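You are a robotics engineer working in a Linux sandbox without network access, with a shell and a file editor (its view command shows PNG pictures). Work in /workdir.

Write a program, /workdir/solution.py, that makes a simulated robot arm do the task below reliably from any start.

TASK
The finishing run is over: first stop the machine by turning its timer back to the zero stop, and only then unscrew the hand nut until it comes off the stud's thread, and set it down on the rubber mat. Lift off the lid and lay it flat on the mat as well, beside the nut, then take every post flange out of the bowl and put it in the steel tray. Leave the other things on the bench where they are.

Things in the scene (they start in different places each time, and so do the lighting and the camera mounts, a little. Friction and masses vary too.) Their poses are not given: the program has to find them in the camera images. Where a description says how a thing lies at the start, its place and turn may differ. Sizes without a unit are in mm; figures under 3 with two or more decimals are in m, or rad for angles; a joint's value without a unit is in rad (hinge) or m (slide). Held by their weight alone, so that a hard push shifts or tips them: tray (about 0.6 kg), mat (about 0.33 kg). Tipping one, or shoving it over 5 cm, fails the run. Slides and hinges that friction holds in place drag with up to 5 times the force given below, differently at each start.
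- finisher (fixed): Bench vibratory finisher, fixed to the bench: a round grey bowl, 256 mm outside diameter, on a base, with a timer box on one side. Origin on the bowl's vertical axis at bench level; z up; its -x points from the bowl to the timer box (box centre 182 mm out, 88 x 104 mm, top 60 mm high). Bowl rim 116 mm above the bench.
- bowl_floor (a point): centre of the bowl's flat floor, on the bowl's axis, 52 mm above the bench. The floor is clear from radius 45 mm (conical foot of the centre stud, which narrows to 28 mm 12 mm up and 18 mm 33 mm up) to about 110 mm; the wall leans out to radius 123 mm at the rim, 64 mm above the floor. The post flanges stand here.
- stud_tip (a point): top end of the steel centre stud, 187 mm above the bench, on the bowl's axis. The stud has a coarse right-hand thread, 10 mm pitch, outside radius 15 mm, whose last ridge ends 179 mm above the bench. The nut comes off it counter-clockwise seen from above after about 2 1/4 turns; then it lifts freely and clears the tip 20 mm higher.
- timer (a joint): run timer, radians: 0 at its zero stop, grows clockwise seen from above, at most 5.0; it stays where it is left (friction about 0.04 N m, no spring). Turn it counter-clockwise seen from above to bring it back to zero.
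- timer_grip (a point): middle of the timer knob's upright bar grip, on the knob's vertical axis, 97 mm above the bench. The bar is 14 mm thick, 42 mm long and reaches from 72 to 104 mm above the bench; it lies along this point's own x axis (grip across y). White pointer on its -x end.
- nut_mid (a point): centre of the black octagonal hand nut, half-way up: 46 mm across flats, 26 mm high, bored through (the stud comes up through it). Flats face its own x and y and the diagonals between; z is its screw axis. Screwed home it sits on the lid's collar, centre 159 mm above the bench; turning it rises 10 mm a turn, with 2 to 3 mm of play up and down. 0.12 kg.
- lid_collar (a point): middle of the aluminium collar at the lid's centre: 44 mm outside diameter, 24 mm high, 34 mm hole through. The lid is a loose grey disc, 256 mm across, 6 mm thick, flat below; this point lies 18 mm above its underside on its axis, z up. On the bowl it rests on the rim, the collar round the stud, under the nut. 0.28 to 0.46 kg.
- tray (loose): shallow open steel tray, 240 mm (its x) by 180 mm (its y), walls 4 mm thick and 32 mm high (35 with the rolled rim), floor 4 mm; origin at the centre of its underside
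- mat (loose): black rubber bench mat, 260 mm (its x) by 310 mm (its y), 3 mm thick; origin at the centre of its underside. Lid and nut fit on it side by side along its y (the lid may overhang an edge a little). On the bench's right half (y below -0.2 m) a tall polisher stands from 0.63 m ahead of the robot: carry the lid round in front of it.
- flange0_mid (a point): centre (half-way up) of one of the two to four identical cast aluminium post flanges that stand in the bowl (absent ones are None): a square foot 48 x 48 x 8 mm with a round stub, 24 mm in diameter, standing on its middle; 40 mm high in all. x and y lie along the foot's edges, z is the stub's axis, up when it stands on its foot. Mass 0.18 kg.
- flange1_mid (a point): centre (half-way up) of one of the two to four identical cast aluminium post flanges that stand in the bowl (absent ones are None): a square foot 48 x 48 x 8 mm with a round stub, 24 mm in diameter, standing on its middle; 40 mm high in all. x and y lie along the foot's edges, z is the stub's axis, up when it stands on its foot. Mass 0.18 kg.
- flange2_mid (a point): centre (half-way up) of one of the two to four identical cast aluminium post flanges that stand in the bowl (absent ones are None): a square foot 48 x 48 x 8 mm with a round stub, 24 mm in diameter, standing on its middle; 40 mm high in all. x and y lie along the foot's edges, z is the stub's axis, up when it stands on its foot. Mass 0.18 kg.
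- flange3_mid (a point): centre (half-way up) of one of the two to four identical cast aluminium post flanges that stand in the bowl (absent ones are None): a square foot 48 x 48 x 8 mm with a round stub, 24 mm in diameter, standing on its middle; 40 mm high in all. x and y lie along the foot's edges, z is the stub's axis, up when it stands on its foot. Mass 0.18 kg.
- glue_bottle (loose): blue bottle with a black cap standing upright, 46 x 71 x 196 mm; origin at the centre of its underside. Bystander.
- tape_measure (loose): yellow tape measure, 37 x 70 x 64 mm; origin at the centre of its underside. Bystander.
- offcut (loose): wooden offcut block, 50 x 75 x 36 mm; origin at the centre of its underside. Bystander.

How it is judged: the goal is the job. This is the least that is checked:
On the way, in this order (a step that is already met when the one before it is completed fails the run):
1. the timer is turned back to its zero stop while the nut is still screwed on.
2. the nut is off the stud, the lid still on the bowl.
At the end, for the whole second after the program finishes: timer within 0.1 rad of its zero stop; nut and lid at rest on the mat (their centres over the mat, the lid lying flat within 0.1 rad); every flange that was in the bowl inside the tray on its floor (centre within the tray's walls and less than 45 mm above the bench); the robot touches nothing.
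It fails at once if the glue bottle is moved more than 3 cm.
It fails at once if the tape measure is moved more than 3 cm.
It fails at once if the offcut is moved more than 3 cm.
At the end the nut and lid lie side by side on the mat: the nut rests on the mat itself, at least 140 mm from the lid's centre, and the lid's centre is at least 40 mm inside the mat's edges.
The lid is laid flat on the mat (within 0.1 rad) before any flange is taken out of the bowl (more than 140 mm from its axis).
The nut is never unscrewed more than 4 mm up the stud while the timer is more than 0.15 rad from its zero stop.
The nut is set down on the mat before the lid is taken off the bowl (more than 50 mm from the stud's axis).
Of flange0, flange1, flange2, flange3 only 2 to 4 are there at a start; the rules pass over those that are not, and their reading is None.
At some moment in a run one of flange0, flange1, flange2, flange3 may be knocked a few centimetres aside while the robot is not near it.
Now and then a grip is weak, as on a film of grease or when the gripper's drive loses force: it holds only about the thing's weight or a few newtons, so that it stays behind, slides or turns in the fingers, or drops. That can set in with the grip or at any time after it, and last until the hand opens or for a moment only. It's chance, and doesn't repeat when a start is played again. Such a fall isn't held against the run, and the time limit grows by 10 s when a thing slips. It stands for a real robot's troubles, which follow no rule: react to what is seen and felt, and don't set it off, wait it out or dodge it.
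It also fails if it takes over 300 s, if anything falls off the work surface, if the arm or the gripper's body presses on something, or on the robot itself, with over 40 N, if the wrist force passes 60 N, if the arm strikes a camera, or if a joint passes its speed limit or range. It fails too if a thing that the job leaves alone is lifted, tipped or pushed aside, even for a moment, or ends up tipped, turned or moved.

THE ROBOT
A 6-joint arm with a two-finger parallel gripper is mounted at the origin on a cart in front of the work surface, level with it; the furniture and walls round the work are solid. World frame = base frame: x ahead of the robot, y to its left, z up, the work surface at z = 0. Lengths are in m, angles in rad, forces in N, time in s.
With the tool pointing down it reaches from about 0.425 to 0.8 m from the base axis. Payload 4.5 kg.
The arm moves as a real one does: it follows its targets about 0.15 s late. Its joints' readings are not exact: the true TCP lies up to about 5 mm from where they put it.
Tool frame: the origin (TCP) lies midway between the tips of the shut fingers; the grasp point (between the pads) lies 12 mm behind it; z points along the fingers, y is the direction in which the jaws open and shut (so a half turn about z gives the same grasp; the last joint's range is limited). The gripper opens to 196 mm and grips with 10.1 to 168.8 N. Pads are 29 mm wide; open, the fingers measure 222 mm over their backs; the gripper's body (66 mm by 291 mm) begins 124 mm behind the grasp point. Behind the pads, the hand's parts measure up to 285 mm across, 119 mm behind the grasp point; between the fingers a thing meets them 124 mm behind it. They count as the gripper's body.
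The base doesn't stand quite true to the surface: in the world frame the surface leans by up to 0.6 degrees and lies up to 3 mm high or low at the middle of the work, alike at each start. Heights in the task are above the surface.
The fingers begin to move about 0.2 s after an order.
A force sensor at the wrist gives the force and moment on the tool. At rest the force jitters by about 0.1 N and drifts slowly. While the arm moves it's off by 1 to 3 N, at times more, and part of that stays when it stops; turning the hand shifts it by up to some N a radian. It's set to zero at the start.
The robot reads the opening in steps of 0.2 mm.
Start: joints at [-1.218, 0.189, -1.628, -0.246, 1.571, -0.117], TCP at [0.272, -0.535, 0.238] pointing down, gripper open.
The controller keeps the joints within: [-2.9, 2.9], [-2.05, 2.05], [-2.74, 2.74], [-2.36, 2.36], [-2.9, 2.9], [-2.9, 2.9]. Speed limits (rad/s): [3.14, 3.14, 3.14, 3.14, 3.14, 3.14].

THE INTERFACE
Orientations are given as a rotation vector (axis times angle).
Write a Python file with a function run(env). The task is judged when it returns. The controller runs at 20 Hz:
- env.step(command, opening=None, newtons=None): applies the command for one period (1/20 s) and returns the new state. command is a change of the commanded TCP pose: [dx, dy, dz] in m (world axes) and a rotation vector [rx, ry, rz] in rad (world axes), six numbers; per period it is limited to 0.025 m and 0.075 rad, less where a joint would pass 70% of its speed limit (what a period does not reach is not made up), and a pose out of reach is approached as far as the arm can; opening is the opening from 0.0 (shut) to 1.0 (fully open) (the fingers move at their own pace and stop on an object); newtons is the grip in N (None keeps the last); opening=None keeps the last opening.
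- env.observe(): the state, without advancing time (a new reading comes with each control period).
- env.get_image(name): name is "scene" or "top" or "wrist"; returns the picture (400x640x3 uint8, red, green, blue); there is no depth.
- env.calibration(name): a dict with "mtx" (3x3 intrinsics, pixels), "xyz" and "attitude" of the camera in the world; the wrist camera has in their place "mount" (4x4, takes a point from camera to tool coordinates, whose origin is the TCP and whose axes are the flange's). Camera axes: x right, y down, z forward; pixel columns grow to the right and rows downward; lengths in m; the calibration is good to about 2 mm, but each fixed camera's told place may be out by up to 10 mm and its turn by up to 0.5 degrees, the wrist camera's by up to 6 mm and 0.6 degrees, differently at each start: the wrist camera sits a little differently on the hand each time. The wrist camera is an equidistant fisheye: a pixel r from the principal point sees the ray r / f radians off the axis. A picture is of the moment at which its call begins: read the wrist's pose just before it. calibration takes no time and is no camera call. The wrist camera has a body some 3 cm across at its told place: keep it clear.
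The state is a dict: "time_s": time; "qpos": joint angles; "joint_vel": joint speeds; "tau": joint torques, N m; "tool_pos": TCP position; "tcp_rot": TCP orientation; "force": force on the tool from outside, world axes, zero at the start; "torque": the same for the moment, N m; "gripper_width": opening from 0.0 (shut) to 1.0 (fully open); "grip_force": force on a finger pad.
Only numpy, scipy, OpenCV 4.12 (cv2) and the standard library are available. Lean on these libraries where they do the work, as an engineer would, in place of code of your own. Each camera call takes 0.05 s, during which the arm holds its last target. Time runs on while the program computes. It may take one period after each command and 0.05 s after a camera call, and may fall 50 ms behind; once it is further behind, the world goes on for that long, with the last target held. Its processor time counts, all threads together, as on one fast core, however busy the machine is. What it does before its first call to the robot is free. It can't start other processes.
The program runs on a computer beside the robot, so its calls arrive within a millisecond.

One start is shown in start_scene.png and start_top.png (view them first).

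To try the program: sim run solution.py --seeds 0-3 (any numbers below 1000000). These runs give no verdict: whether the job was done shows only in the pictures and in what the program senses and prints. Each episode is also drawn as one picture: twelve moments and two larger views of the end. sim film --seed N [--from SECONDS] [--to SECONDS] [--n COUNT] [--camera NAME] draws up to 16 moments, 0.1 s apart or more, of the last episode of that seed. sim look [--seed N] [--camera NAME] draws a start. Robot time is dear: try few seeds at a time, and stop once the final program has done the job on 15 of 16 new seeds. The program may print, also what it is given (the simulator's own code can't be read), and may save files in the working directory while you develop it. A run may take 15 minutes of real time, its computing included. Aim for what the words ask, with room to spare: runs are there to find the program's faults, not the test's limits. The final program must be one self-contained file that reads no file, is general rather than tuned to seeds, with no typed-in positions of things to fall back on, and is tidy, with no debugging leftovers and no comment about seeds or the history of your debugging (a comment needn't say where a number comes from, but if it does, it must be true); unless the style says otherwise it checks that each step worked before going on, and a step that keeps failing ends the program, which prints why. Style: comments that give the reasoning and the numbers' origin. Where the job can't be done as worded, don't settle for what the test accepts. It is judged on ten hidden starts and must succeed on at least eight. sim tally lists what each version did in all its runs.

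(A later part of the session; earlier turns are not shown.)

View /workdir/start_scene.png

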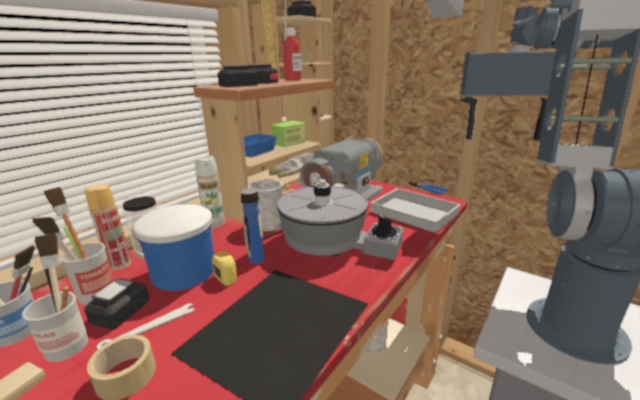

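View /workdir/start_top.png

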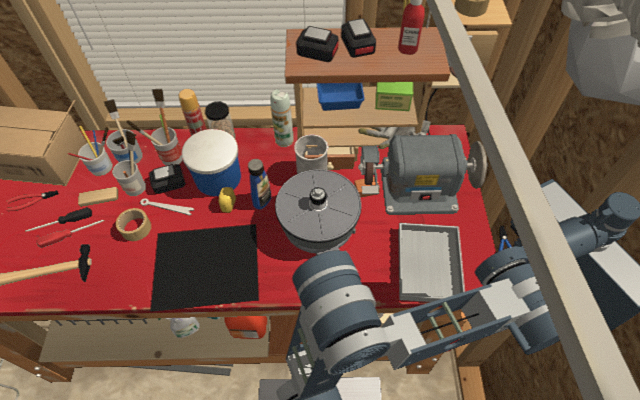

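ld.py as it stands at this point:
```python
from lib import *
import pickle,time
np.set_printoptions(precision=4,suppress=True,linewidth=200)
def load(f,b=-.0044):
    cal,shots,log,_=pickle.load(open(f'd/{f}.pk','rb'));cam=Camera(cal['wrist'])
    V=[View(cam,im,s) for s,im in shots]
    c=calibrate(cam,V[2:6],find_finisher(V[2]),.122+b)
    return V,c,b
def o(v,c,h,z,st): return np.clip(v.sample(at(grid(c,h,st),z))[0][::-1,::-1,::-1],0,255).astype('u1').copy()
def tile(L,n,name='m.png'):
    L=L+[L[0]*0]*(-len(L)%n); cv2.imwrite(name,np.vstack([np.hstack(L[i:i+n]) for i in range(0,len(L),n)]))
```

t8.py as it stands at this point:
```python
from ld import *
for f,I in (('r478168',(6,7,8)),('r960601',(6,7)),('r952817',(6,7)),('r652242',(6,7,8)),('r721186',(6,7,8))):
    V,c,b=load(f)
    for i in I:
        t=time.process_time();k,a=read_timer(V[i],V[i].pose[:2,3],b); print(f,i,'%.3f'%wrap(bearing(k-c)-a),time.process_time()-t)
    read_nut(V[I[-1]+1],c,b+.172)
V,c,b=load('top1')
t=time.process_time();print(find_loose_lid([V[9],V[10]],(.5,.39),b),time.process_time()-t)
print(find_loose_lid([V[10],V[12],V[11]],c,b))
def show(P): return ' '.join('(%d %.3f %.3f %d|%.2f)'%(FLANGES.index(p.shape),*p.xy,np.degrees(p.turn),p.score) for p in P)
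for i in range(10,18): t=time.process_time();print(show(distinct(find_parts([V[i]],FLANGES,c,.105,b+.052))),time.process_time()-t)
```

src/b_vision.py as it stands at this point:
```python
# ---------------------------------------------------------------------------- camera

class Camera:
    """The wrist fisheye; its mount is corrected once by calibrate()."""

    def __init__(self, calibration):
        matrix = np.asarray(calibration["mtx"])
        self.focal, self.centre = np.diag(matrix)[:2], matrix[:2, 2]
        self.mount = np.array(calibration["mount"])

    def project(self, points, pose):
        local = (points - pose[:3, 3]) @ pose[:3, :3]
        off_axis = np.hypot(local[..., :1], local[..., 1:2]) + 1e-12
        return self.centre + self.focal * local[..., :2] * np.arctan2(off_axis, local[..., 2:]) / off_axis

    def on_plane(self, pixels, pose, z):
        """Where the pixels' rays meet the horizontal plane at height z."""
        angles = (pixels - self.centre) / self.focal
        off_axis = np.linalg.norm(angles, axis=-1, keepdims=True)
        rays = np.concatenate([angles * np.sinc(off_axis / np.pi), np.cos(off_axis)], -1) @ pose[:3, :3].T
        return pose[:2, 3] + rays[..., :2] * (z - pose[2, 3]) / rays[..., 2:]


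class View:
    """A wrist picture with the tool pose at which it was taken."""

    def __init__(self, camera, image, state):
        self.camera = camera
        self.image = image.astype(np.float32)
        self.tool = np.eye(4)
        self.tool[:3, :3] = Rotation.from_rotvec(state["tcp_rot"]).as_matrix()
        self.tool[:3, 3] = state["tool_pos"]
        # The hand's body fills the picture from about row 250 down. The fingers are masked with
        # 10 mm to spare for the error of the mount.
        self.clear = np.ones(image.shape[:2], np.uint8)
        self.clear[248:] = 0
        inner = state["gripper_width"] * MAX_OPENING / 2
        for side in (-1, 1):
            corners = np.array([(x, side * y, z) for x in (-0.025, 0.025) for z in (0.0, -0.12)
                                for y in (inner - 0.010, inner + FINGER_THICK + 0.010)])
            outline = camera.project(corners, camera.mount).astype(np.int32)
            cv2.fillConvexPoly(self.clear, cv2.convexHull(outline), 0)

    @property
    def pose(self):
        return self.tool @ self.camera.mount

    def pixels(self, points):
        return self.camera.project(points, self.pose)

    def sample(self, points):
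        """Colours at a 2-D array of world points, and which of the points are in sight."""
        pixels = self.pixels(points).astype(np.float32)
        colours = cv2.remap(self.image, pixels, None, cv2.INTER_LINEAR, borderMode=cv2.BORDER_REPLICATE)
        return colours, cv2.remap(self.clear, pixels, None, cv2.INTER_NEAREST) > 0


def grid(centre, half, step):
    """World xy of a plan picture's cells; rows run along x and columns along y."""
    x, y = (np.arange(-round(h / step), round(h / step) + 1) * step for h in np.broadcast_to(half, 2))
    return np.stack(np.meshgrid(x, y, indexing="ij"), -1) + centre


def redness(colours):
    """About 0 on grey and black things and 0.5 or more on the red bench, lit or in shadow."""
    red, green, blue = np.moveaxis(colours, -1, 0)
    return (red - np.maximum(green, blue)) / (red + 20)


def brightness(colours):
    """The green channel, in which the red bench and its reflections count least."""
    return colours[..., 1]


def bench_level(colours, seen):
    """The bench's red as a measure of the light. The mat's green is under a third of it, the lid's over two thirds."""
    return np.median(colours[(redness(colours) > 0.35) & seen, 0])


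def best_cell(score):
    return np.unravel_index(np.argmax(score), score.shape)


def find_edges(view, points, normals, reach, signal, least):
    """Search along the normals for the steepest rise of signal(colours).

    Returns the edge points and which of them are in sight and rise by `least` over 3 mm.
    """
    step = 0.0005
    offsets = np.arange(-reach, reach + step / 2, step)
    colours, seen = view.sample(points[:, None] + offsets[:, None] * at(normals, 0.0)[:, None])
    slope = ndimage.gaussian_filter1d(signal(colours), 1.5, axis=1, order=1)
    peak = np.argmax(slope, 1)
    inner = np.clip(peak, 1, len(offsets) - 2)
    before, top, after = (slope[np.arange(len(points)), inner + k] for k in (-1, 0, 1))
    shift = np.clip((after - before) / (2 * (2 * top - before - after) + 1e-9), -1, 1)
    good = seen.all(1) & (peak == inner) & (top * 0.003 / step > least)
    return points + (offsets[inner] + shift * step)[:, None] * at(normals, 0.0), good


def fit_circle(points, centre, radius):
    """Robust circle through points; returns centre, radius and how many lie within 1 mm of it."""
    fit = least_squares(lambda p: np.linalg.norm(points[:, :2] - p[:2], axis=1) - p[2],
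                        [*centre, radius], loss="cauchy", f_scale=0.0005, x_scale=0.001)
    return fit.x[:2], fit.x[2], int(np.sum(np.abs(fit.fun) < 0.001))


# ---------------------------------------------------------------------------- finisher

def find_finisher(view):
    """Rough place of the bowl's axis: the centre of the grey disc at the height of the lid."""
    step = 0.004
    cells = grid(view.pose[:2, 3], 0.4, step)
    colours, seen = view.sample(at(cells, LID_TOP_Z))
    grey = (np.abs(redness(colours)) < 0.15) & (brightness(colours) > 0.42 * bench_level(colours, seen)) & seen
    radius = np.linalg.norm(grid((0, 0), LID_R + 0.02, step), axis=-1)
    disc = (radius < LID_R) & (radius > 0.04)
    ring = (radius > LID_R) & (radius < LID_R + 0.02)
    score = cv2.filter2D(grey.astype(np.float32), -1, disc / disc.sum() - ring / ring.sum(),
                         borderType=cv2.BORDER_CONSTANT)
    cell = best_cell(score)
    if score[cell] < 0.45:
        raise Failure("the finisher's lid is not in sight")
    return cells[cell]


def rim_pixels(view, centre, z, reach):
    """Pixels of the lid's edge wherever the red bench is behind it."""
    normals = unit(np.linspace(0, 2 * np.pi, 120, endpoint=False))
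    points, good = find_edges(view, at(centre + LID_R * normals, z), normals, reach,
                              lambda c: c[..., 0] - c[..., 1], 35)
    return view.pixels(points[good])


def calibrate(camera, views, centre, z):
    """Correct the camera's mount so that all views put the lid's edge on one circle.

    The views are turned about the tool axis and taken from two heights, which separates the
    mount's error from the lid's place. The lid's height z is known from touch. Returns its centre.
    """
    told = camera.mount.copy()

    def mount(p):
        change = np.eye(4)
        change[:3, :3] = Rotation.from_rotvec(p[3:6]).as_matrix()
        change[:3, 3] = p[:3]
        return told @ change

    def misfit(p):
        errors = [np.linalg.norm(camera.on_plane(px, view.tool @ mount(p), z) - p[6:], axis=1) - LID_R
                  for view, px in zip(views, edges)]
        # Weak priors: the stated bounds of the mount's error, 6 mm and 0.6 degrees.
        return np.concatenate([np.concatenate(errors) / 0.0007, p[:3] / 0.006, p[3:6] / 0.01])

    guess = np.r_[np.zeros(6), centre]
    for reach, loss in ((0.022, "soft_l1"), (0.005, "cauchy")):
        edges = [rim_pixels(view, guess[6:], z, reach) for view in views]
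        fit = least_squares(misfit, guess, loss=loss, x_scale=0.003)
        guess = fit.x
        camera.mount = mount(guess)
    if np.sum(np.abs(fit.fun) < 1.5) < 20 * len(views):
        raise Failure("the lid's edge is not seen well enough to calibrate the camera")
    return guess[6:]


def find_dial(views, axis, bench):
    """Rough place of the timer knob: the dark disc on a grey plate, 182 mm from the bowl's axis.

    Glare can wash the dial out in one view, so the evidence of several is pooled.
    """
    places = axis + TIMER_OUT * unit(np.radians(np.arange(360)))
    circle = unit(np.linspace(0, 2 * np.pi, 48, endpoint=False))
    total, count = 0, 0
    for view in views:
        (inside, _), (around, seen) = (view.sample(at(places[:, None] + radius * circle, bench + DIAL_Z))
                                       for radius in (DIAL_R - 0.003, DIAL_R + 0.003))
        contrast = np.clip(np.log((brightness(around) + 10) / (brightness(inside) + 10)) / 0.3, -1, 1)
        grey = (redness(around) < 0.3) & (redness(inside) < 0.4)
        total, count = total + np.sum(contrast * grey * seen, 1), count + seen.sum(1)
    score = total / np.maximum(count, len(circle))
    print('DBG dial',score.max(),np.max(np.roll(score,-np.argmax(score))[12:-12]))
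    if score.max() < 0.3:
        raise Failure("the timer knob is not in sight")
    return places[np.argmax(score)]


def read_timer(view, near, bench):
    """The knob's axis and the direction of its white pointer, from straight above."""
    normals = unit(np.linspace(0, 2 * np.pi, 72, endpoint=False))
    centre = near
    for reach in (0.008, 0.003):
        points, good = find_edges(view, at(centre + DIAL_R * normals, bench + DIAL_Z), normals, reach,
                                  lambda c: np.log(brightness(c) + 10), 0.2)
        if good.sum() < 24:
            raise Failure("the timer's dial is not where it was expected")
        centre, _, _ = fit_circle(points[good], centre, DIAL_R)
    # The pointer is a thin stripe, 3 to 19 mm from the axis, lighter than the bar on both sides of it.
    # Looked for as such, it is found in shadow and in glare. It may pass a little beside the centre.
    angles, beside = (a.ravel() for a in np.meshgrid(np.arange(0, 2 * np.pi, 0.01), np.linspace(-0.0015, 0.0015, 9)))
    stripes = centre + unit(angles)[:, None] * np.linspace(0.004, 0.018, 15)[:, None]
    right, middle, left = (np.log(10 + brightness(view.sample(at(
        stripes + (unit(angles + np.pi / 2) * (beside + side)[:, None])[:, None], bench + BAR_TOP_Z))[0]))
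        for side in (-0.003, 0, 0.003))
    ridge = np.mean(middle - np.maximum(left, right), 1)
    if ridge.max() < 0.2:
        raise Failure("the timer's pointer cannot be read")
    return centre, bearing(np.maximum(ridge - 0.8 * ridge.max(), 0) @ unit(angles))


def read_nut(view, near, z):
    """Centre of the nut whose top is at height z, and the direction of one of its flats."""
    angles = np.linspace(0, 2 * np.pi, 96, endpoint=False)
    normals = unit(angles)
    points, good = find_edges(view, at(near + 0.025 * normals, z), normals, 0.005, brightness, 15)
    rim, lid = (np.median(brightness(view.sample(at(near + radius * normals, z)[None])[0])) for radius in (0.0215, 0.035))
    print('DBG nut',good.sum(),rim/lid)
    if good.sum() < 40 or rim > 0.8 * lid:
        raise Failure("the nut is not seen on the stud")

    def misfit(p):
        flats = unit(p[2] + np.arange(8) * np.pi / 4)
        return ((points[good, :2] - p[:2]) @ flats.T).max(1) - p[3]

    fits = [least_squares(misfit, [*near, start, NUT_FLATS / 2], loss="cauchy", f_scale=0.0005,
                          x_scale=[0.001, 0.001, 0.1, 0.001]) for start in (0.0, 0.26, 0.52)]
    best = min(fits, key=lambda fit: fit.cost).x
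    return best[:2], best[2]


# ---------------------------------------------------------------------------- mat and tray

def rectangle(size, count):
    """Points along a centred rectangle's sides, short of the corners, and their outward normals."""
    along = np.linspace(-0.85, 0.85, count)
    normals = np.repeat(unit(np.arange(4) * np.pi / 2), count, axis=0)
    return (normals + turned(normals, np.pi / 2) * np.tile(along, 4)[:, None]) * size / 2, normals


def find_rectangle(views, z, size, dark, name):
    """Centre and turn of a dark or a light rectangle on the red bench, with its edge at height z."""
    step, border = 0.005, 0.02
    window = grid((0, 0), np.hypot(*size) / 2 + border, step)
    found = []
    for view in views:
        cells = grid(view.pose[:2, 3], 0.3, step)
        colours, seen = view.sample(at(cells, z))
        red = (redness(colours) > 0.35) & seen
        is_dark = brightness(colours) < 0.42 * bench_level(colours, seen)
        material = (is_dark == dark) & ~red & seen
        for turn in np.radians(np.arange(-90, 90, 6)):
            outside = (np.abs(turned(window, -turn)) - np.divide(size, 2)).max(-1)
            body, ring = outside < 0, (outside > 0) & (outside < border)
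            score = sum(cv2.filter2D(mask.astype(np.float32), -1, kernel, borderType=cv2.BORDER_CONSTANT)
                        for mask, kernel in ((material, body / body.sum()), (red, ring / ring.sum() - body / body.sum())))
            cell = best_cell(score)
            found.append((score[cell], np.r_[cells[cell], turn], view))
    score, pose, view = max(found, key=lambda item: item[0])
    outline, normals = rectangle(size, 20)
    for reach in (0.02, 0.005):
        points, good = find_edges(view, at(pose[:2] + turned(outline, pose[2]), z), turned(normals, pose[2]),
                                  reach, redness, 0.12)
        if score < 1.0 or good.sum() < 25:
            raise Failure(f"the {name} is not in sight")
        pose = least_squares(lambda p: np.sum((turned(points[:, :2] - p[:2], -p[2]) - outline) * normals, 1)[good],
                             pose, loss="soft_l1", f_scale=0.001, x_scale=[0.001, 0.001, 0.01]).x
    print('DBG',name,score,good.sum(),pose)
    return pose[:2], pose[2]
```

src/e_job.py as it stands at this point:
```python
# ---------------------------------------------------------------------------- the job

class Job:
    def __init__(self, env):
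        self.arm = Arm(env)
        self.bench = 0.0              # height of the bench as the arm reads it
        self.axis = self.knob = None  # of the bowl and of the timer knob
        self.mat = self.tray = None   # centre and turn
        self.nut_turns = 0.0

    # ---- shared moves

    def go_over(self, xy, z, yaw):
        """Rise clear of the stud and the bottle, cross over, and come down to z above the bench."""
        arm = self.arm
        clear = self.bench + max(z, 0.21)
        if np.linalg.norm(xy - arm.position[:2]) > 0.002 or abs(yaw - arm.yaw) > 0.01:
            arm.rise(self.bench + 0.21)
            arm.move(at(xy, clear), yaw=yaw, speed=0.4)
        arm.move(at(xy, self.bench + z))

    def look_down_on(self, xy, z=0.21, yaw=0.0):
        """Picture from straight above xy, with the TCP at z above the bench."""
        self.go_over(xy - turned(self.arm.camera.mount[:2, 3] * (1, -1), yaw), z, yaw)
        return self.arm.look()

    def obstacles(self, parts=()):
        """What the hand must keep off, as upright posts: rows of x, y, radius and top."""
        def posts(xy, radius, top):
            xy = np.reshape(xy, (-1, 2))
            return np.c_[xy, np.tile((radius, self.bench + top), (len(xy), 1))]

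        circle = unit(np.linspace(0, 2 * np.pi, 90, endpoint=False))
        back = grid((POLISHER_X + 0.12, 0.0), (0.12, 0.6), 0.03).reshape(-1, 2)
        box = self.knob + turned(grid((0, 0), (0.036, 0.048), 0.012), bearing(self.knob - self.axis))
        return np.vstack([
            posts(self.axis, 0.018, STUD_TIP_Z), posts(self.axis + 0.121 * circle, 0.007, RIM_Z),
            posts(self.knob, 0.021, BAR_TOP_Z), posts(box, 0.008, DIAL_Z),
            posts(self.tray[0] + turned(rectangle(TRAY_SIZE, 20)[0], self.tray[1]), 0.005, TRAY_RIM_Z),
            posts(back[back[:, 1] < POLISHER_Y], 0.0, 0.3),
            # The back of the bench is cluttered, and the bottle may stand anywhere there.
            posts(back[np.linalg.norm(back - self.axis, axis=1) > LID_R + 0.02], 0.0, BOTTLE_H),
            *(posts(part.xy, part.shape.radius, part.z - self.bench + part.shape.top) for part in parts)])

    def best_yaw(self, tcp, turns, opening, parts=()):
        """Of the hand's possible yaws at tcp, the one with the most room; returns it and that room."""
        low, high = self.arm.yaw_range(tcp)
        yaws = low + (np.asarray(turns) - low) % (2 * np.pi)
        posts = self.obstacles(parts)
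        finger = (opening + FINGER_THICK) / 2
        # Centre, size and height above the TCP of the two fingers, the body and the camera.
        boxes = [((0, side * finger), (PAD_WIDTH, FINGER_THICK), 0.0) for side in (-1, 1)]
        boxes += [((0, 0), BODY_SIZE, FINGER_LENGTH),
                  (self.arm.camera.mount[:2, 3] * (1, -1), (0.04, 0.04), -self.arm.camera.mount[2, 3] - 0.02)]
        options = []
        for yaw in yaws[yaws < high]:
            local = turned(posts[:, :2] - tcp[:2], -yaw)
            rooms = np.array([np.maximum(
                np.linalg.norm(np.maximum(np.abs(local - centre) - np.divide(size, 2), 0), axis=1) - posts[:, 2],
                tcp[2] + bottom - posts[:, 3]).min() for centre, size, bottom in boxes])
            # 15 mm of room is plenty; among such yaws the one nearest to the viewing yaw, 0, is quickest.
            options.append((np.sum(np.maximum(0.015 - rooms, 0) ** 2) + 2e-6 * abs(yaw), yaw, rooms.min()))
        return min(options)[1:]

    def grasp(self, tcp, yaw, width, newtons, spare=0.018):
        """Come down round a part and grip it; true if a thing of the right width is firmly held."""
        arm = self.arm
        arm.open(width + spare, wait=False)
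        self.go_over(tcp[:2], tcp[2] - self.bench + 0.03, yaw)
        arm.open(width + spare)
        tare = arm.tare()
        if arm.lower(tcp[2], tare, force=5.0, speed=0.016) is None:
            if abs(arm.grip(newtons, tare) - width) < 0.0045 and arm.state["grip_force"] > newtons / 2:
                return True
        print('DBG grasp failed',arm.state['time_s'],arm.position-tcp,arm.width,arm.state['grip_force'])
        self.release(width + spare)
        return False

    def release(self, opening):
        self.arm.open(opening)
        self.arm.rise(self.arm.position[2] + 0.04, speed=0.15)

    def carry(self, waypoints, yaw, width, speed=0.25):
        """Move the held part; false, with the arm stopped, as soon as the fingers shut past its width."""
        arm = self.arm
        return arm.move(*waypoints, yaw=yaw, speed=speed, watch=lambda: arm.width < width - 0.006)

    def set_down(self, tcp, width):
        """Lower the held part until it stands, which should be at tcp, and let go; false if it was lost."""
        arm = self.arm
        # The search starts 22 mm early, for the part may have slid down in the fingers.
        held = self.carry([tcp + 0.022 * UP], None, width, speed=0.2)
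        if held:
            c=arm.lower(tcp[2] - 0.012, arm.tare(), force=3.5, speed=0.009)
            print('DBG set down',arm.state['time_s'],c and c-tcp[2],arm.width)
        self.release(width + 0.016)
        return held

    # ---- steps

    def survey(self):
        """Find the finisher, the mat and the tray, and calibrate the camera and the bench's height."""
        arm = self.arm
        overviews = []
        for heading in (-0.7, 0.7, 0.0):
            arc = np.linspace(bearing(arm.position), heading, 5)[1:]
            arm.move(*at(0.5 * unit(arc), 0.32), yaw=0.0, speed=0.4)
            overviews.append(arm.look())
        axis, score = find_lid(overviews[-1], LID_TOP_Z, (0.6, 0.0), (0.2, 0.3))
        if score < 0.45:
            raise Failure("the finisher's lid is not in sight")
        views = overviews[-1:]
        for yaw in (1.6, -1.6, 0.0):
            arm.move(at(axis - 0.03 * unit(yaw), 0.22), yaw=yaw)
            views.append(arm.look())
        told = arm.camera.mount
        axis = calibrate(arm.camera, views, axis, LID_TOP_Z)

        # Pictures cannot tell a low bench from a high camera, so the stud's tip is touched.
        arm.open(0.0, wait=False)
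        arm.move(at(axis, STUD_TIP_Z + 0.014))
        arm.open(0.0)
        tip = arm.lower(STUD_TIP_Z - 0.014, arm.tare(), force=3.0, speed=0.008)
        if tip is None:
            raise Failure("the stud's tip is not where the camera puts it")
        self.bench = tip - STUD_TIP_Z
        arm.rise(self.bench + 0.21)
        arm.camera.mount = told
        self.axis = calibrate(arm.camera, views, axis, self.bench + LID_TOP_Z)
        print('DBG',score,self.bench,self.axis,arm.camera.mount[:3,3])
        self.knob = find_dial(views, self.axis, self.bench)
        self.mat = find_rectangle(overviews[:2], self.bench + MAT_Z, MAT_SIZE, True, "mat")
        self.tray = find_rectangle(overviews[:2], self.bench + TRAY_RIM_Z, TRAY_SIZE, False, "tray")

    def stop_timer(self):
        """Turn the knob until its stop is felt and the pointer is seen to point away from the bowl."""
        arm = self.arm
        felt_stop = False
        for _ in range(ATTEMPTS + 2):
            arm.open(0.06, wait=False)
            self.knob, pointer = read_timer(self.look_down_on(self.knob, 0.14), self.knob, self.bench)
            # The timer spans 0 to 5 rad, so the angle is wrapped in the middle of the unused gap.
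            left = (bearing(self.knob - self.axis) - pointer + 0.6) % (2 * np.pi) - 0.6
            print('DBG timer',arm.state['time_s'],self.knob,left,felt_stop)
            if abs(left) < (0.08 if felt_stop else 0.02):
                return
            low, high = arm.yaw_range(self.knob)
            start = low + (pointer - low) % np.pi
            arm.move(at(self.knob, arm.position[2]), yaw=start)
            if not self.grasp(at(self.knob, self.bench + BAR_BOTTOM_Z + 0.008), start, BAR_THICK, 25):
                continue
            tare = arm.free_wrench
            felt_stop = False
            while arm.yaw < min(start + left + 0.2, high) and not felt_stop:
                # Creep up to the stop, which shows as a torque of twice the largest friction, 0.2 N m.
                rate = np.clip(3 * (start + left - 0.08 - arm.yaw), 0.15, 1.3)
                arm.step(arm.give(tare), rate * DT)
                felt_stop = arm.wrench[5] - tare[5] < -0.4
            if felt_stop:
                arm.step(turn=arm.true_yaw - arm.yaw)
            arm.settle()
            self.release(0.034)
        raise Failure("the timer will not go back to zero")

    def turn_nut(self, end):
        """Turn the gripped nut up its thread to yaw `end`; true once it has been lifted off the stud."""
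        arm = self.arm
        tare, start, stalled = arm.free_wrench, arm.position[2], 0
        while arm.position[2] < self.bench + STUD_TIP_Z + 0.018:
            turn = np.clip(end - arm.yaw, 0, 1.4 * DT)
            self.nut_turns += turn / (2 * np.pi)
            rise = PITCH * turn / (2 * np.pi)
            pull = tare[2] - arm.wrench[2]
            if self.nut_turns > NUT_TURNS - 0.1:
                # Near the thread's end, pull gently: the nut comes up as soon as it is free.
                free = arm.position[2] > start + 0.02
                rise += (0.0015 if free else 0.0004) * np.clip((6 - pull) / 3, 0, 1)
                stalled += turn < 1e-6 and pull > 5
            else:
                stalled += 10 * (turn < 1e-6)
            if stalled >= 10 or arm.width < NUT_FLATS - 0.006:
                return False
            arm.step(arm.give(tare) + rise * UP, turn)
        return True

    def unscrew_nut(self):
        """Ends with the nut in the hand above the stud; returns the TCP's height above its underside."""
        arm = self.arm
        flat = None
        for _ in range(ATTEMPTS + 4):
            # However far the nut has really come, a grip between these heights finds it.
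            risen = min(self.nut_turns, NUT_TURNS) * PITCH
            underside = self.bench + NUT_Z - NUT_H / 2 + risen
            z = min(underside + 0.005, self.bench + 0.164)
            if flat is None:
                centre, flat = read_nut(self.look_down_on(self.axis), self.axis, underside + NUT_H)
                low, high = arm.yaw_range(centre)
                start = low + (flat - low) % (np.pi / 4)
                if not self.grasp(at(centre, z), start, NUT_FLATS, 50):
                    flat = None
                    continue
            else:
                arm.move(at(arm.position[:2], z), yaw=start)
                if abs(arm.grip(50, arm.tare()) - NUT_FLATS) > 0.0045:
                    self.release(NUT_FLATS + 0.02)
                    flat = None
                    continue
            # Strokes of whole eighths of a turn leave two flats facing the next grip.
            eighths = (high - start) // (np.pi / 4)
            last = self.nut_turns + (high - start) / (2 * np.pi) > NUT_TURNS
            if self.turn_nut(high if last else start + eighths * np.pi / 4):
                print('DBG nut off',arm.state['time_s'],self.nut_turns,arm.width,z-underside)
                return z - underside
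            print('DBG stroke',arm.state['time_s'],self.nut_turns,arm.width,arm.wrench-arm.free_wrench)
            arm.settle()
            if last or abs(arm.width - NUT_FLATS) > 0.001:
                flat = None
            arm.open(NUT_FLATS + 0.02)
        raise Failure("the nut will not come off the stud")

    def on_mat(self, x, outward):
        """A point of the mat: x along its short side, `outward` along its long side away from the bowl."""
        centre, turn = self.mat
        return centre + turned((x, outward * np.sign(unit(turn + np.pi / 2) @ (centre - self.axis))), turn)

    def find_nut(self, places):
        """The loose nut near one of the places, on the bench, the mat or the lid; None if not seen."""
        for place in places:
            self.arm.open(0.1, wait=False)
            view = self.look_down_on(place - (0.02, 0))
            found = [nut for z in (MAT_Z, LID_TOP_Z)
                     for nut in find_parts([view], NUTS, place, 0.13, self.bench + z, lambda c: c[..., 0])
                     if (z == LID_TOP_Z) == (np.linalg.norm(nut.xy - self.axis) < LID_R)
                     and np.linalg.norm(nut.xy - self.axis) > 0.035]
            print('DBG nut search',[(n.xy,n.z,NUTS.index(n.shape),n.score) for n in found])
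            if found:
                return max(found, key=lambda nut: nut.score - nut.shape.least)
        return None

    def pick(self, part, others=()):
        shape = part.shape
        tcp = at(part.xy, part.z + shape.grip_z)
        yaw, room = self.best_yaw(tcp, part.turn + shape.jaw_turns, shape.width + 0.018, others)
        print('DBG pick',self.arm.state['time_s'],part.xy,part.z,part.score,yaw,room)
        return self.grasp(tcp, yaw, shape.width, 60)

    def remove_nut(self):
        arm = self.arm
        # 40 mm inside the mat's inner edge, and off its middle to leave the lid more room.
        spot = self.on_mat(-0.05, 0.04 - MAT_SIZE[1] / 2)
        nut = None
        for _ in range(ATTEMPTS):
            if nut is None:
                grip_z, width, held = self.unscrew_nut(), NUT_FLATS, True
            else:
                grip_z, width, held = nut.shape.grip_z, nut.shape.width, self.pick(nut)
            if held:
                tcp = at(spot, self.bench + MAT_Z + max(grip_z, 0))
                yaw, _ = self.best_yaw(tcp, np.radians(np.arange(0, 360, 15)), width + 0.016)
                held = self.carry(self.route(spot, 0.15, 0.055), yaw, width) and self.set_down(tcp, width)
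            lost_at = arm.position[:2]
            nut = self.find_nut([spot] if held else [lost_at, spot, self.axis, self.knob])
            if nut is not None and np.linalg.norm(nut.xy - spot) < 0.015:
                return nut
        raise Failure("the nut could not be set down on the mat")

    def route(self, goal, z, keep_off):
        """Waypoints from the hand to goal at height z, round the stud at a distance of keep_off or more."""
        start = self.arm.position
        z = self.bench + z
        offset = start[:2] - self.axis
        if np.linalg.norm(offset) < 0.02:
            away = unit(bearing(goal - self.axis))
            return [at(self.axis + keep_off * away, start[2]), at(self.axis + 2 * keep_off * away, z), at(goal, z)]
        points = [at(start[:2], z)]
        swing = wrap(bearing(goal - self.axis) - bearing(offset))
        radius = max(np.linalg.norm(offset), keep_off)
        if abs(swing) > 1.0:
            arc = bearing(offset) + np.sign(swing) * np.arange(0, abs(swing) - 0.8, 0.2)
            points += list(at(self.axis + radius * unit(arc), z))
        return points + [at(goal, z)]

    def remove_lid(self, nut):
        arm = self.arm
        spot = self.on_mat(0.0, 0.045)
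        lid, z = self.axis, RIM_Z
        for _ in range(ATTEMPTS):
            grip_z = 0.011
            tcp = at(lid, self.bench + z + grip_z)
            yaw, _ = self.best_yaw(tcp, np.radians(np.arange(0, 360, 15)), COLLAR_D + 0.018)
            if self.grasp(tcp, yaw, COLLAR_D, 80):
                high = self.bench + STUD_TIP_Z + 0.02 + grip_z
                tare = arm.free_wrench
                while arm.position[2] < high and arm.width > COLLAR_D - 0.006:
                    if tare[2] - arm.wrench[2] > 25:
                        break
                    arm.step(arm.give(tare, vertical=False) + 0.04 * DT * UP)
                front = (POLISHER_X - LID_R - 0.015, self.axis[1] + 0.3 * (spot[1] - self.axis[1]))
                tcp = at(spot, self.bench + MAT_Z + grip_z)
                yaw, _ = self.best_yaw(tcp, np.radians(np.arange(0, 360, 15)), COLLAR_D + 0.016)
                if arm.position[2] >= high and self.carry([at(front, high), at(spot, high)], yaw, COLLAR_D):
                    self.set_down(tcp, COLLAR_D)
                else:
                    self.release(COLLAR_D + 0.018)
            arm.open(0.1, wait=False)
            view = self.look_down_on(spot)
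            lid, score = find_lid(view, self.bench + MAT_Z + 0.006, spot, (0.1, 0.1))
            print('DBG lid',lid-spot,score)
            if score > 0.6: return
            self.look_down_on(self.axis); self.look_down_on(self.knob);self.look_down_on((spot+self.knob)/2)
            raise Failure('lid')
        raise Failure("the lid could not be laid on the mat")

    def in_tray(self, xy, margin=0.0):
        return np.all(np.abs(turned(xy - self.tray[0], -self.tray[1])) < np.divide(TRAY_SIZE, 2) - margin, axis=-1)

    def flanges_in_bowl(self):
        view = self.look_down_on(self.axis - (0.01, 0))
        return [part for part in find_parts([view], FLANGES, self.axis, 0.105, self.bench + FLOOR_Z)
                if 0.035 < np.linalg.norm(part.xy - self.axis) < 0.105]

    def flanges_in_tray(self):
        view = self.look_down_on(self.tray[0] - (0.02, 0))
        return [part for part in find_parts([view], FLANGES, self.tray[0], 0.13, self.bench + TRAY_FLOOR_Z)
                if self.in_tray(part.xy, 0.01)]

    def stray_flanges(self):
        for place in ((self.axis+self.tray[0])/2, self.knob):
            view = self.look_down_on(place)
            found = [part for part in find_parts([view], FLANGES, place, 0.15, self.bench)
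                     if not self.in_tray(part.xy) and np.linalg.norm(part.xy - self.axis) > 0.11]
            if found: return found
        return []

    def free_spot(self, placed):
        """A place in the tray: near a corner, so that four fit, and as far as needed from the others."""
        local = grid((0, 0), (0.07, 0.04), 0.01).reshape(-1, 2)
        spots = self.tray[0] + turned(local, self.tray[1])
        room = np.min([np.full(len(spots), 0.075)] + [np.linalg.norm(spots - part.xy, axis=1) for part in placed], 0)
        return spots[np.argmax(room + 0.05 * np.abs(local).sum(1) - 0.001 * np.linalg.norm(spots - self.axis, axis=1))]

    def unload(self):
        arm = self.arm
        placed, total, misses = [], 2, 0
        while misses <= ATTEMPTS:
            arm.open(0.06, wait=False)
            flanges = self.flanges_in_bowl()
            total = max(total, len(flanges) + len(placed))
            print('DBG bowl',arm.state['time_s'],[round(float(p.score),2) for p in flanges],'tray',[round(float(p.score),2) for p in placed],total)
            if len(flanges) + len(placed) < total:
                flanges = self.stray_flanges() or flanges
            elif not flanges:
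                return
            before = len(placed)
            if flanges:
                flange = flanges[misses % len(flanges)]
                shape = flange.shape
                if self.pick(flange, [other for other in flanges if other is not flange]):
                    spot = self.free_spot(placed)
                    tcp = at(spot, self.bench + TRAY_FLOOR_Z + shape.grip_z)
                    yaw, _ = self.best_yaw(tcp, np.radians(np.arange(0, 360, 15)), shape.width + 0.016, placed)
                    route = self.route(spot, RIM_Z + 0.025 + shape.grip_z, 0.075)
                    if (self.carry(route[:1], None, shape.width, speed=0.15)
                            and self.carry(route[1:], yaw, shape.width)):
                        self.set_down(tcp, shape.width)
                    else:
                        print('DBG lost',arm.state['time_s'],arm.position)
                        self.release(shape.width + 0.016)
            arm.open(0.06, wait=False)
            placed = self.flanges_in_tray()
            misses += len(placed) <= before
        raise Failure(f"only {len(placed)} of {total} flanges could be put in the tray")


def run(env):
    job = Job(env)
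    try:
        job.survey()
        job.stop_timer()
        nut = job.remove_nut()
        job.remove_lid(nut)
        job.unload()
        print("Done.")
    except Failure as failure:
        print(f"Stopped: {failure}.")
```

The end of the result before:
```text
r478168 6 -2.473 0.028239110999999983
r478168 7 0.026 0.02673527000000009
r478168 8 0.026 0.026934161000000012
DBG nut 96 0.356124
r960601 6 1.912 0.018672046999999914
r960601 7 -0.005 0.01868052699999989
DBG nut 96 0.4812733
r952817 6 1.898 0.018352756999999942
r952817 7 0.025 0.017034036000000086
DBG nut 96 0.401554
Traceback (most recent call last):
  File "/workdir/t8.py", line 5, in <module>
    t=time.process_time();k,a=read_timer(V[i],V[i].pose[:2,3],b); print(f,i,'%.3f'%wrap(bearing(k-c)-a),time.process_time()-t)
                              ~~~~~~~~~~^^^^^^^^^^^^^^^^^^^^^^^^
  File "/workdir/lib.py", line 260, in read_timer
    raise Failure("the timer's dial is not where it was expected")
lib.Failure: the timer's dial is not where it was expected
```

```bash
cd /workdir; cat > t9.py <<'E'
from ld import *
L=[]
for f,i in (('r652242',6),('r652242',7),('r960601',6),('r478168',6)):
    V,c,b=load(f);v=V[i];k=v.pose[:2,3];L.append(o(v,k,.05,b+.061,.00025))
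    n=unit(np.linspace(0,6.28,72));print(find_edges(v,at(k+.034*n,b+.061),n,.008,lambda c:np.log(brightness(c)+10),.2)[1].sum())
    r=np.arange(.02,.046,.001); k=find_dial(V[2:6],c,b);print(np.median(v.sample(at(k+r[:,None,None]*n,b+.061))[0][...,1],1).astype(int))
tile(L,4)
E
python3 t9.py
```

View /workdir/m.png

```text
71
DBG dial 0.9124501943588257 0.17287328766613472
[ 64  64  75  89  84  67  90  94  95  95  85  73  84  88  95  92  91 120 130 129 129 129 129 128 129 129]
72
DBG dial 0.9124501943588257 0.17287328766613472
[ 65  73  81  84  67  77  92  93  93  93  87  77  80  92  93  92  90 121 128 129 130 129 129 128 126 130]
69
DBG dial 0.8493574328888628 0.19643471224996067
[120 101 100 108 124 125 126 126 126 125 125 124 117 110 112 109 137 140 142 141 141 142 142 141 141 143]
72
DBG dial 0.9433294677734375 0.30153965368503477
[ 73  66  57  64  71  74  76  75  75  75  75  74  74  66  85 124 137 137 136 139 140 139 140 139 139 139]
```

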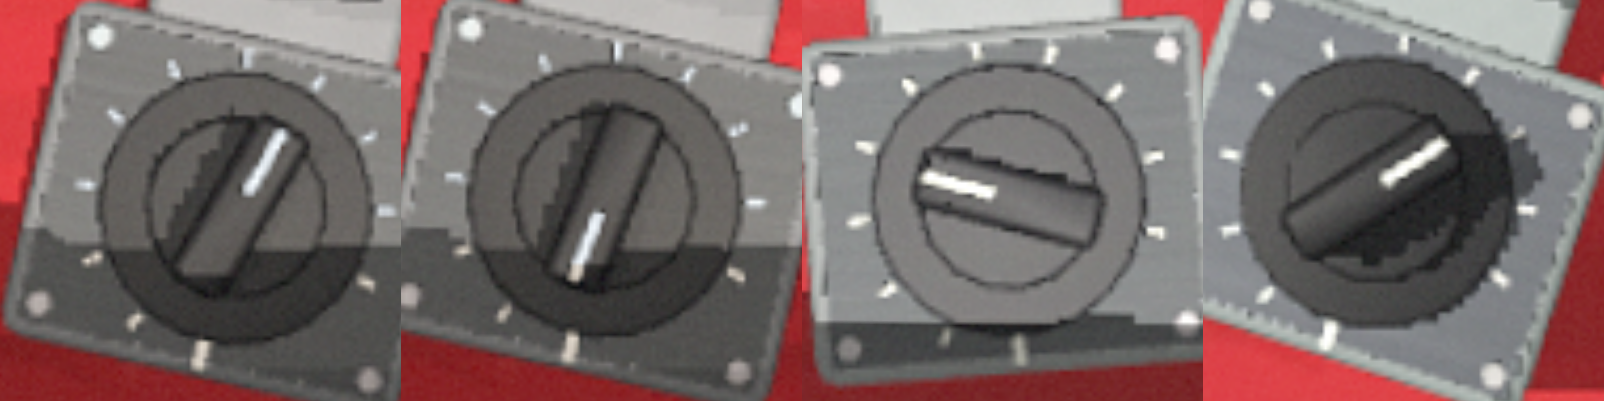

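```bash
cd /workdir; python3 - <<'E'
s=open('src/b_vision.py').read()
a=s.index('def fit_circle');b=s.index('# ------',a)
s=s[:a]+s[b:]
s=s.replace("        centre, _, _ = fit_circle(points[good], centre, DIAL_R)\n","""        centre = least_squares(lambda p: np.linalg.norm(points[good, :2] - p, axis=1) - DIAL_R, centre,
                               loss="soft_l1", f_scale=0.0003, x_scale=0.001).x
""")
open('src/b_vision.py','w').write(s)

s=open('src/e_job.py').read()
s=s.replace('''        axis, score = find_lid(overviews[-1], LID_TOP_Z, (0.6, 0.0), (0.2, 0.3))
        if score < 0.45:
            raise Failure("the finisher's lid is not in sight")
''','''        axis = find_finisher(overviews[-1])
''').replace("print('DBG',score,self.bench","print('DBG',self.bench")
s=s.replace('''    def obstacles(self''','''    def read(self, reader, xy, z):
        """reader(view) from above xy; if glare or a shadow defeats it, from a little to one side."""
        for offset in ((0, 0), (-0.02, 0.02), (-0.02, -0.02)):
            try:
                return reader(self.look_down_on(xy + offset, z))
            except Failure as failure:
                reason = failure
        raise reason

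    def in_tray(self, xy, margin=0.0):
        return np.all(np.abs(turned(xy - self.tray[0], -self.tray[1])) < np.divide(TRAY_SIZE, 2) - margin)

    def search(self, shapes, place, lid_on, signal=brightness):
        """Parts round `place`, on whatever they may have fallen on, except the floor of the tray."""
        def out(xy):
            return np.linalg.norm(xy - self.axis)

        supports = [(MAT_Z / 2, lambda xy: out(xy) > 0.11 and xy[0] < POLISHER_X + 0.03 and (lid_on or not self.in_tray(xy))),
                    (DIAL_Z, lambda xy: 0.03 < np.linalg.norm(xy - self.knob) < 0.07 and out(xy) > LID_R)]
        if lid_on:
            supports += [(LID_TOP_Z, lambda xy: 0.035 < out(xy) < LID_R)]
        else:
            supports += [(RIM_Z, lambda xy: 0.11 < out(xy) < 0.135),
                         (TRAY_RIM_Z, lambda xy: self.in_tray(xy, -0.008) and not self.in_tray(xy, 0.008))]
        self.arm.open(0.12, wait=False)
        view = self.look_down_on(place - (0.02, 0), 0.23)
        found=distinct(part for z, fits in supports
                        for part in find_parts([view], shapes, place, 0.14, self.bench + z, signal) if fits(part.xy))
        print('DBG search',self.arm.state['time_s'],place,[(n.xy,round(n.z,3),shapes.index(n.shape),round(float(n.score),2)) for n in found])
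        return found

    def obstacles(self''')
s=s.replace('''self.knob, pointer = read_timer(self.look_down_on(self.knob, 0.14), self.knob, self.bench)''','''self.knob, pointer = self.read(lambda view: read_timer(view, self.knob, self.bench), self.knob, 0.14)''')
s=s.replace('''centre, flat = read_nut(self.look_down_on(self.axis), self.axis, underside + NUT_H)''','''centre, flat = self.read(lambda view: read_nut(view, self.axis, underside + NUT_H), self.axis, 0.21)''')
s=s.replace("STUD_TIP_Z + 0.018:","STUD_TIP_Z + 0.024:")
s=s.replace("        self.nut_turns = 0.0\n","        self.nut_turns = 0.0\n        self.bumps = []               # where the fingers met something unseen while picking\n")
s=s.replace("            *(posts(part.xy","            posts(self.bumps, 0.008, RIM_Z),\n            *(posts(part.xy")
a=s.index('    def on_mat')
s=s[:a]+'''    def on_mat(self, x, outward):
        """A point of the mat: x along its short side, `outward` along its long side away from the bowl."""
        centre, turn = self.mat
        return centre + turned((x, outward * np.sign(unit(turn + np.pi / 2) @ (centre - self.axis))), turn)

    def pick(self, part, others=()):
        shape = part.shape
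        tcp = at(part.xy, part.z + shape.grip_z)
        opening = shape.width + 0.018
        yaw, room = self.best_yaw(tcp, part.turn + shape.jaw_turns, opening, others)
        print('DBG pick',self.arm.state['time_s'],part.xy,part.z,part.score,yaw,room)
        if room < -0.005 and tcp[2] - self.bench < FLOOR_Z:
            raise Failure("a fallen part lies where the hand cannot get at it")
        if self.grasp(tcp, yaw, shape.width, 60):
            self.bumps = []
            return True
        # The next try comes from another side.
        self.bumps += [part.xy + side * opening / 2 * unit(yaw + np.pi / 2) for side in (-1, 1)]
        return False

    def route(self, goal, z):
        """Waypoints at height z from the hand to goal: round the stud, and out by the bowl's front half,
        for the bottle and the polisher stand beside its back half."""
        start, z = self.arm.position, self.bench + z
        way_out = np.sign(goal[1] - self.axis[1]) * max(abs(bearing(goal - self.axis)), 2.0)
        gate = at(self.axis + 0.15 * unit(way_out), z)
        offset = start[:2] - self.axis
        radius, swing = np.linalg.norm(offset), wrap(way_out - bearing(offset))
        if radius < 0.02:
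            # Straight off the stud: get well clear of its tip before coming down.
            return [at(self.axis + 0.055 * unit(way_out), start[2]), at(self.axis + 0.11 * unit(way_out), z), gate, at(goal, z)]
        points = [at(start[:2], z)]
        if radius > LID_R and abs(swing) < 0.8:
            return points + [at(goal, z)]
        # 75 mm from the axis, a flange's corners pass the stud with 25 mm to spare.
        arc = bearing(offset) + np.sign(swing) * np.arange(0.2, abs(swing) - 0.2, 0.2)
        return points + list(at(self.axis + 0.075 * unit(arc), z)) + [gate, at(goal, z)]

    def deliver(self, goal, grip_z, width, carry_z, others=()):
        """Take the held part to goal, a point of its support; false if it was lost on the way."""
        tcp = goal + grip_z * UP
        yaw, _ = self.best_yaw(tcp, ANY_TURN, width + 0.016, others)
        route = self.route(goal[:2], carry_z + grip_z)
        if self.carry(route[:1], None, width, speed=0.15) and self.carry(route[1:], yaw, width):
            return self.set_down(tcp, width)
        print('DBG lost',self.arm.state['time_s'],self.arm.position)
        self.release(width + 0.016)
        return False

    def find_nut(self, *places):
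        for place in places:
            # The red channel, because in it the black nut differs most from the bench.
            found = self.search(NUTS, place, True, lambda colours: colours[..., 0])
            if found:
                return found[0]
        return None

    def put_nut_on_mat(self, nut=None):
        """Fetch the nut from the stud, or from where it lies; returns it as seen on the mat."""
        # 40 mm inside the mat's inner edge, and off its middle to leave the lid more room.
        spot = self.on_mat(-0.06, 0.04 - MAT_SIZE[1] / 2)
        for _ in range(ATTEMPTS):
            if nut is None:
                grip_z, width, held = max(self.unscrew_nut(), 0), NUT_FLATS, True
            else:
                grip_z, width, held = nut.shape.grip_z, nut.shape.width, self.pick(nut)
            delivered = held and self.deliver(at(spot, self.bench + MAT_Z), grip_z, width, RIM_Z + 0.03)
            places = [spot] if delivered else [self.arm.position[:2], spot]
            nut = self.find_nut(*places, self.knob, self.mat[0])
            if nut is not None and np.linalg.norm(nut.xy - spot) < 0.01:
                return nut
        raise Failure("the nut could not be set down on the mat")

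    def find_lid(self, *places):
        self.arm.open(0.12, wait=False)
        for place in places:
            views = [self.look_down_on(place + (-0.02, side), 0.25) for side in (-0.035, 0.035)]
            found = find_loose_lid(views, place, self.bench)
            if found:
                return found
        return None

    def lift_lid(self, z):
        """Raise the lid to TCP height z, yielding sideways to the stud; false if it slips or jams."""
        arm = self.arm
        while arm.position[2] < z:
            if arm.width < COLLAR_D - 0.006 or arm.free_wrench[2] - arm.wrench[2] > 20:
                return False
            arm.step(arm.give(arm.free_wrench, vertical=False) + 0.04 * DT * UP)
        return True

    def put_lid_on_mat(self, nut):
        arm = self.arm
        # 171 mm from the nut's place, which leaves 18 mm between them and as much overhang.
        spot = self.on_mat(0.0, 0.045)
        collar_z, grip_depth = 0.006 + COLLAR_H, 0.019
        on_bowl = at(self.axis, self.bench + RIM_Z + collar_z), np.zeros(2)
        top, slope = on_bowl
        for _ in range(ATTEMPTS):
            # A sloping collar is gripped across its slope, and its lid hangs lower on one side.
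            tilt = np.linalg.norm(slope)
            turns = bearing(slope) + ACROSS if tilt > 0.15 else ANY_TURN
            droop = LID_R * np.sin(tilt)
            tcp = top - at(0.01 * slope, grip_depth - PAD_WIDTH / 2 * np.tan(tilt))
            yaw, _ = self.best_yaw(tcp, turns, COLLAR_D + 0.018)
            high = self.bench + STUD_TIP_Z + 0.02 + collar_z - grip_depth + droop
            goal = at(spot, self.bench + MAT_Z + collar_z - grip_depth + droop)
            if self.grasp(tcp, yaw, COLLAR_D, 80):
                route = [at(spot, high)]
                if tcp[0] > POLISHER_X - LID_R and np.linalg.norm(tcp[:2] - spot) > 0.2:
                    # Round in front of the polisher, or on the other side the bottle.
                    route.insert(0, (POLISHER_X - LID_R - 0.015, tcp[1] + 0.3 * (spot[1] - tcp[1]), high))
                if np.linalg.norm(tcp[:2] - spot) < 0.1:
                    high = tcp[2] + NUT_H + 0.015 + droop
                    route = [at(spot, high)]
                yaw, _ = self.best_yaw(goal, ANY_TURN, COLLAR_D + 0.016, [nut])
                if self.lift_lid(high) and self.carry(route, yaw, COLLAR_D):
                    self.set_down(goal, COLLAR_D)
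                else:
                    print('DBG lost',self.arm.state['time_s'],self.arm.position)
                    self.release(COLLAR_D + 0.018)
            lost_at = arm.position[:2]
            if np.linalg.norm(lost_at - self.axis) < 0.003 and arm.position[2] < high + 0.03:
                top, slope = on_bowl      # still round the stud, it can only have dropped back
                continue
            found = self.find_lid(lost_at, spot, self.knob)
            print('DBG lid',arm.state['time_s'],found,spot)
            if found is None and np.linalg.norm(lost_at - self.axis) > 0.03:
                raise Failure("the lid was dropped and cannot be found")
            top, slope = found or on_bowl
            if (np.linalg.norm(top[:2] - spot) < 0.012 and np.linalg.norm(slope) < 0.07
                    and top[2] < self.bench + MAT_Z + collar_z + 0.008):
                return top[:2]
        raise Failure("the lid could not be laid on the mat")

    def flanges_in_bowl(self):
        self.arm.open(0.06, wait=False)
        view = self.look_down_on(self.axis - (0.01, 0))
        return distinct(part for part in find_parts([view], FLANGES, self.axis, 0.105, self.bench + FLOOR_Z)
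                        if 0.035 < np.linalg.norm(part.xy - self.axis) < 0.105)

    def flanges_in_tray(self):
        self.arm.open(0.06, wait=False)
        view = self.look_down_on(self.tray[0] - (0.025, 0))
        return distinct(part for part in find_parts([view], FLANGES, self.tray[0], 0.125, self.bench + TRAY_FLOOR_Z)
                        if self.in_tray(part.xy, 0.01))

    def free_spot(self, placed):
        """A place in the tray 75 mm or more from the flanges in it; the corners first, so that four fit."""
        local = grid((0, 0), (0.06, 0.04), 0.01).reshape(-1, 2)
        spots = self.tray[0] + turned(local, self.tray[1])
        room = np.min([np.full(len(spots), 0.075)] + [np.linalg.norm(spots - part.xy, axis=1) for part in placed], 0)
        return spots[np.argmax(room + 0.05 * np.abs(local).sum(1) - 0.001 * np.linalg.norm(spots - self.axis, axis=1))]

    def unload(self):
        """Move flanges until the bowl is seen empty and the tray holds as many as were ever counted."""
        placed, total, misses, lost_at = [], 2, 0, self.axis
        while misses <= ATTEMPTS + 1:
            flanges = self.flanges_in_bowl()
            # Only upright flanges are certain enough to raise the count.
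            total = max(total, sum(part.shape is FLANGES[0] for part in flanges + placed))
            print('DBG bowl',self.arm.state['time_s'],[(FLANGES.index(p.shape),round(float(p.score),2)) for p in flanges],'tray',[(FLANGES.index(p.shape),round(float(p.score),2)) for p in placed],total)
            if not flanges and len(placed) >= total:
                return
            if len(flanges) + len(placed) < total:
                for place in (lost_at, (self.axis + self.tray[0]) / 2, self.knob):
                    strays = [part for part in self.search(FLANGES, place, False)
                              if all(np.linalg.norm(part.xy - other.xy) > 0.035 for other in flanges + placed)]
                    if strays:
                        flanges = strays[:1]
                        break
            if flanges:
                flange = flanges[len(self.bumps) // 2 % len(flanges)]
                if not self.pick(flange, [other for other in flanges if other is not flange]):
                    misses += 1
                    continue
                goal = at(self.free_spot(placed), self.bench + TRAY_FLOOR_Z)
                self.deliver(goal, flange.shape.grip_z, flange.shape.width, RIM_Z + 0.025, placed)
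                lost_at = self.arm.position[:2]
            before, placed = len(placed), self.flanges_in_tray()
            misses += len(placed) <= before
        raise Failure(f"only {len(placed)} of {total} flanges are seen in the tray")


def run(env):
    job = Job(env)
    try:
        job.survey()
        job.stop_timer()
        nut = job.put_nut_on_mat()
        job.put_lid_on_mat(nut)
        job.unload()
        print("Done.")
    except Failure as failure:
        print(f"Stopped: {failure}.")
'''
open('src/e_job.py','w').write(s)
E
cat src/[abc]_*.py > lib.py; python3 t8.py
```

```text
r478168 6 -2.473 0.026378479999999982
r478168 7 0.023 0.024727628999999807
r478168 8 0.020 0.02438230000000008
DBG nut 96 0.356124
r960601 6 1.903 0.019219928000000053
r960601 7 -0.001 0.018677956999999967
DBG nut 96 0.4812733
r952817 6 1.899 0.020288237999999792
r952817 7 0.025 0.018799457000000075
DBG nut 96 0.401554
r652242 6 -2.845 0.019569028000000044
r652242 7 0.157 0.01904843700000014
r652242 8 0.008 0.018633416999999985
DBG nut 96 0.4120009
r721186 6 -2.517 0.019056466999999966
r721186 7 1.094 0.018792946999999893
r721186 8 0.005 0.018917987000000025
DBG nut 96 0.3113607
DBG lid fits [(np.float64(-1.0104031562805176), array([5.1056, 3.9011, 0.299 , 0.0526, 0.02  ])), (np.float64(-0.14501060545444489), array([5.7199, 4.9033, 2.0283, 0.7334, 0.2254])), (np.float64(-0.13390228152275085), array([ 6.2553,  3.6282,  2.0305,  0.6195, -0.7809])), (np.float64(-0.1616743803024292), array([ 5.882 ,  5.2368,  1.6476,  0.733 , -0.0557]))]
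(array([0.5106, 0.3901, 0.0299]), array([0.0526, 0.02  ])) 0.5057762440000002
DBG lid fits [(np.float64(-0.6460433602333069), array([ 6.2065,  0.2987,  0.2093,  0.134 , -0.0735])), (np.float64(-0.31226634979248047), array([ 5.4994, -0.0896,  0.5886, -0.4425, -0.6577])), (np.float64(-0.24649466574192047), array([ 6.815 ,  0.0689,  0.5354,  0.8218, -0.0479])), (np.float64(-0.3374302089214325), array([ 5.4022,  0.5668,  0.632 , -0.5434,  0.1822]))]
None
(0 0.639 0.102 82|0.94) (0 0.550 -0.013 22|0.89) (0 0.688 0.005 59|0.87) (0 0.541 0.057 59|0.86) 0.210979311
(0 0.543 0.059 59|0.91) (0 0.690 0.005 59|0.91) (0 0.552 -0.012 22|0.86) (0 0.645 0.093 67|0.70) 0.20992388099999992
(0 0.550 -0.013 22|0.89) (0 0.643 0.092 67|0.87) (0 0.688 0.005 59|0.86) (0 0.541 0.057 59|0.86) 0.20820711000000003
(0 0.690 0.005 59|0.90) (0 0.552 -0.012 29|0.87) (3 0.558 0.039 299|0.85) (0 0.645 0.093 67|0.67) 0.20810135000000018
(0 0.643 0.092 67|0.89) (0 0.550 -0.013 29|0.86) (0 0.688 0.005 59|0.86) (3 0.555 0.038 307|0.75) 0.20701817
(0 0.690 0.005 59|0.90) (0 0.552 -0.012 29|0.87) (3 0.558 0.039 299|0.86) 0.21314960199999966
(0 0.550 -0.013 29|0.87) (0 0.688 0.005 59|0.87) (3 0.555 0.038 307|0.74) 0.2127220120000004
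(0 0.688 0.005 59|0.87) (0 0.550 -0.013 29|0.87) (3 0.556 0.038 299|0.73) 0.21476099200000043
```

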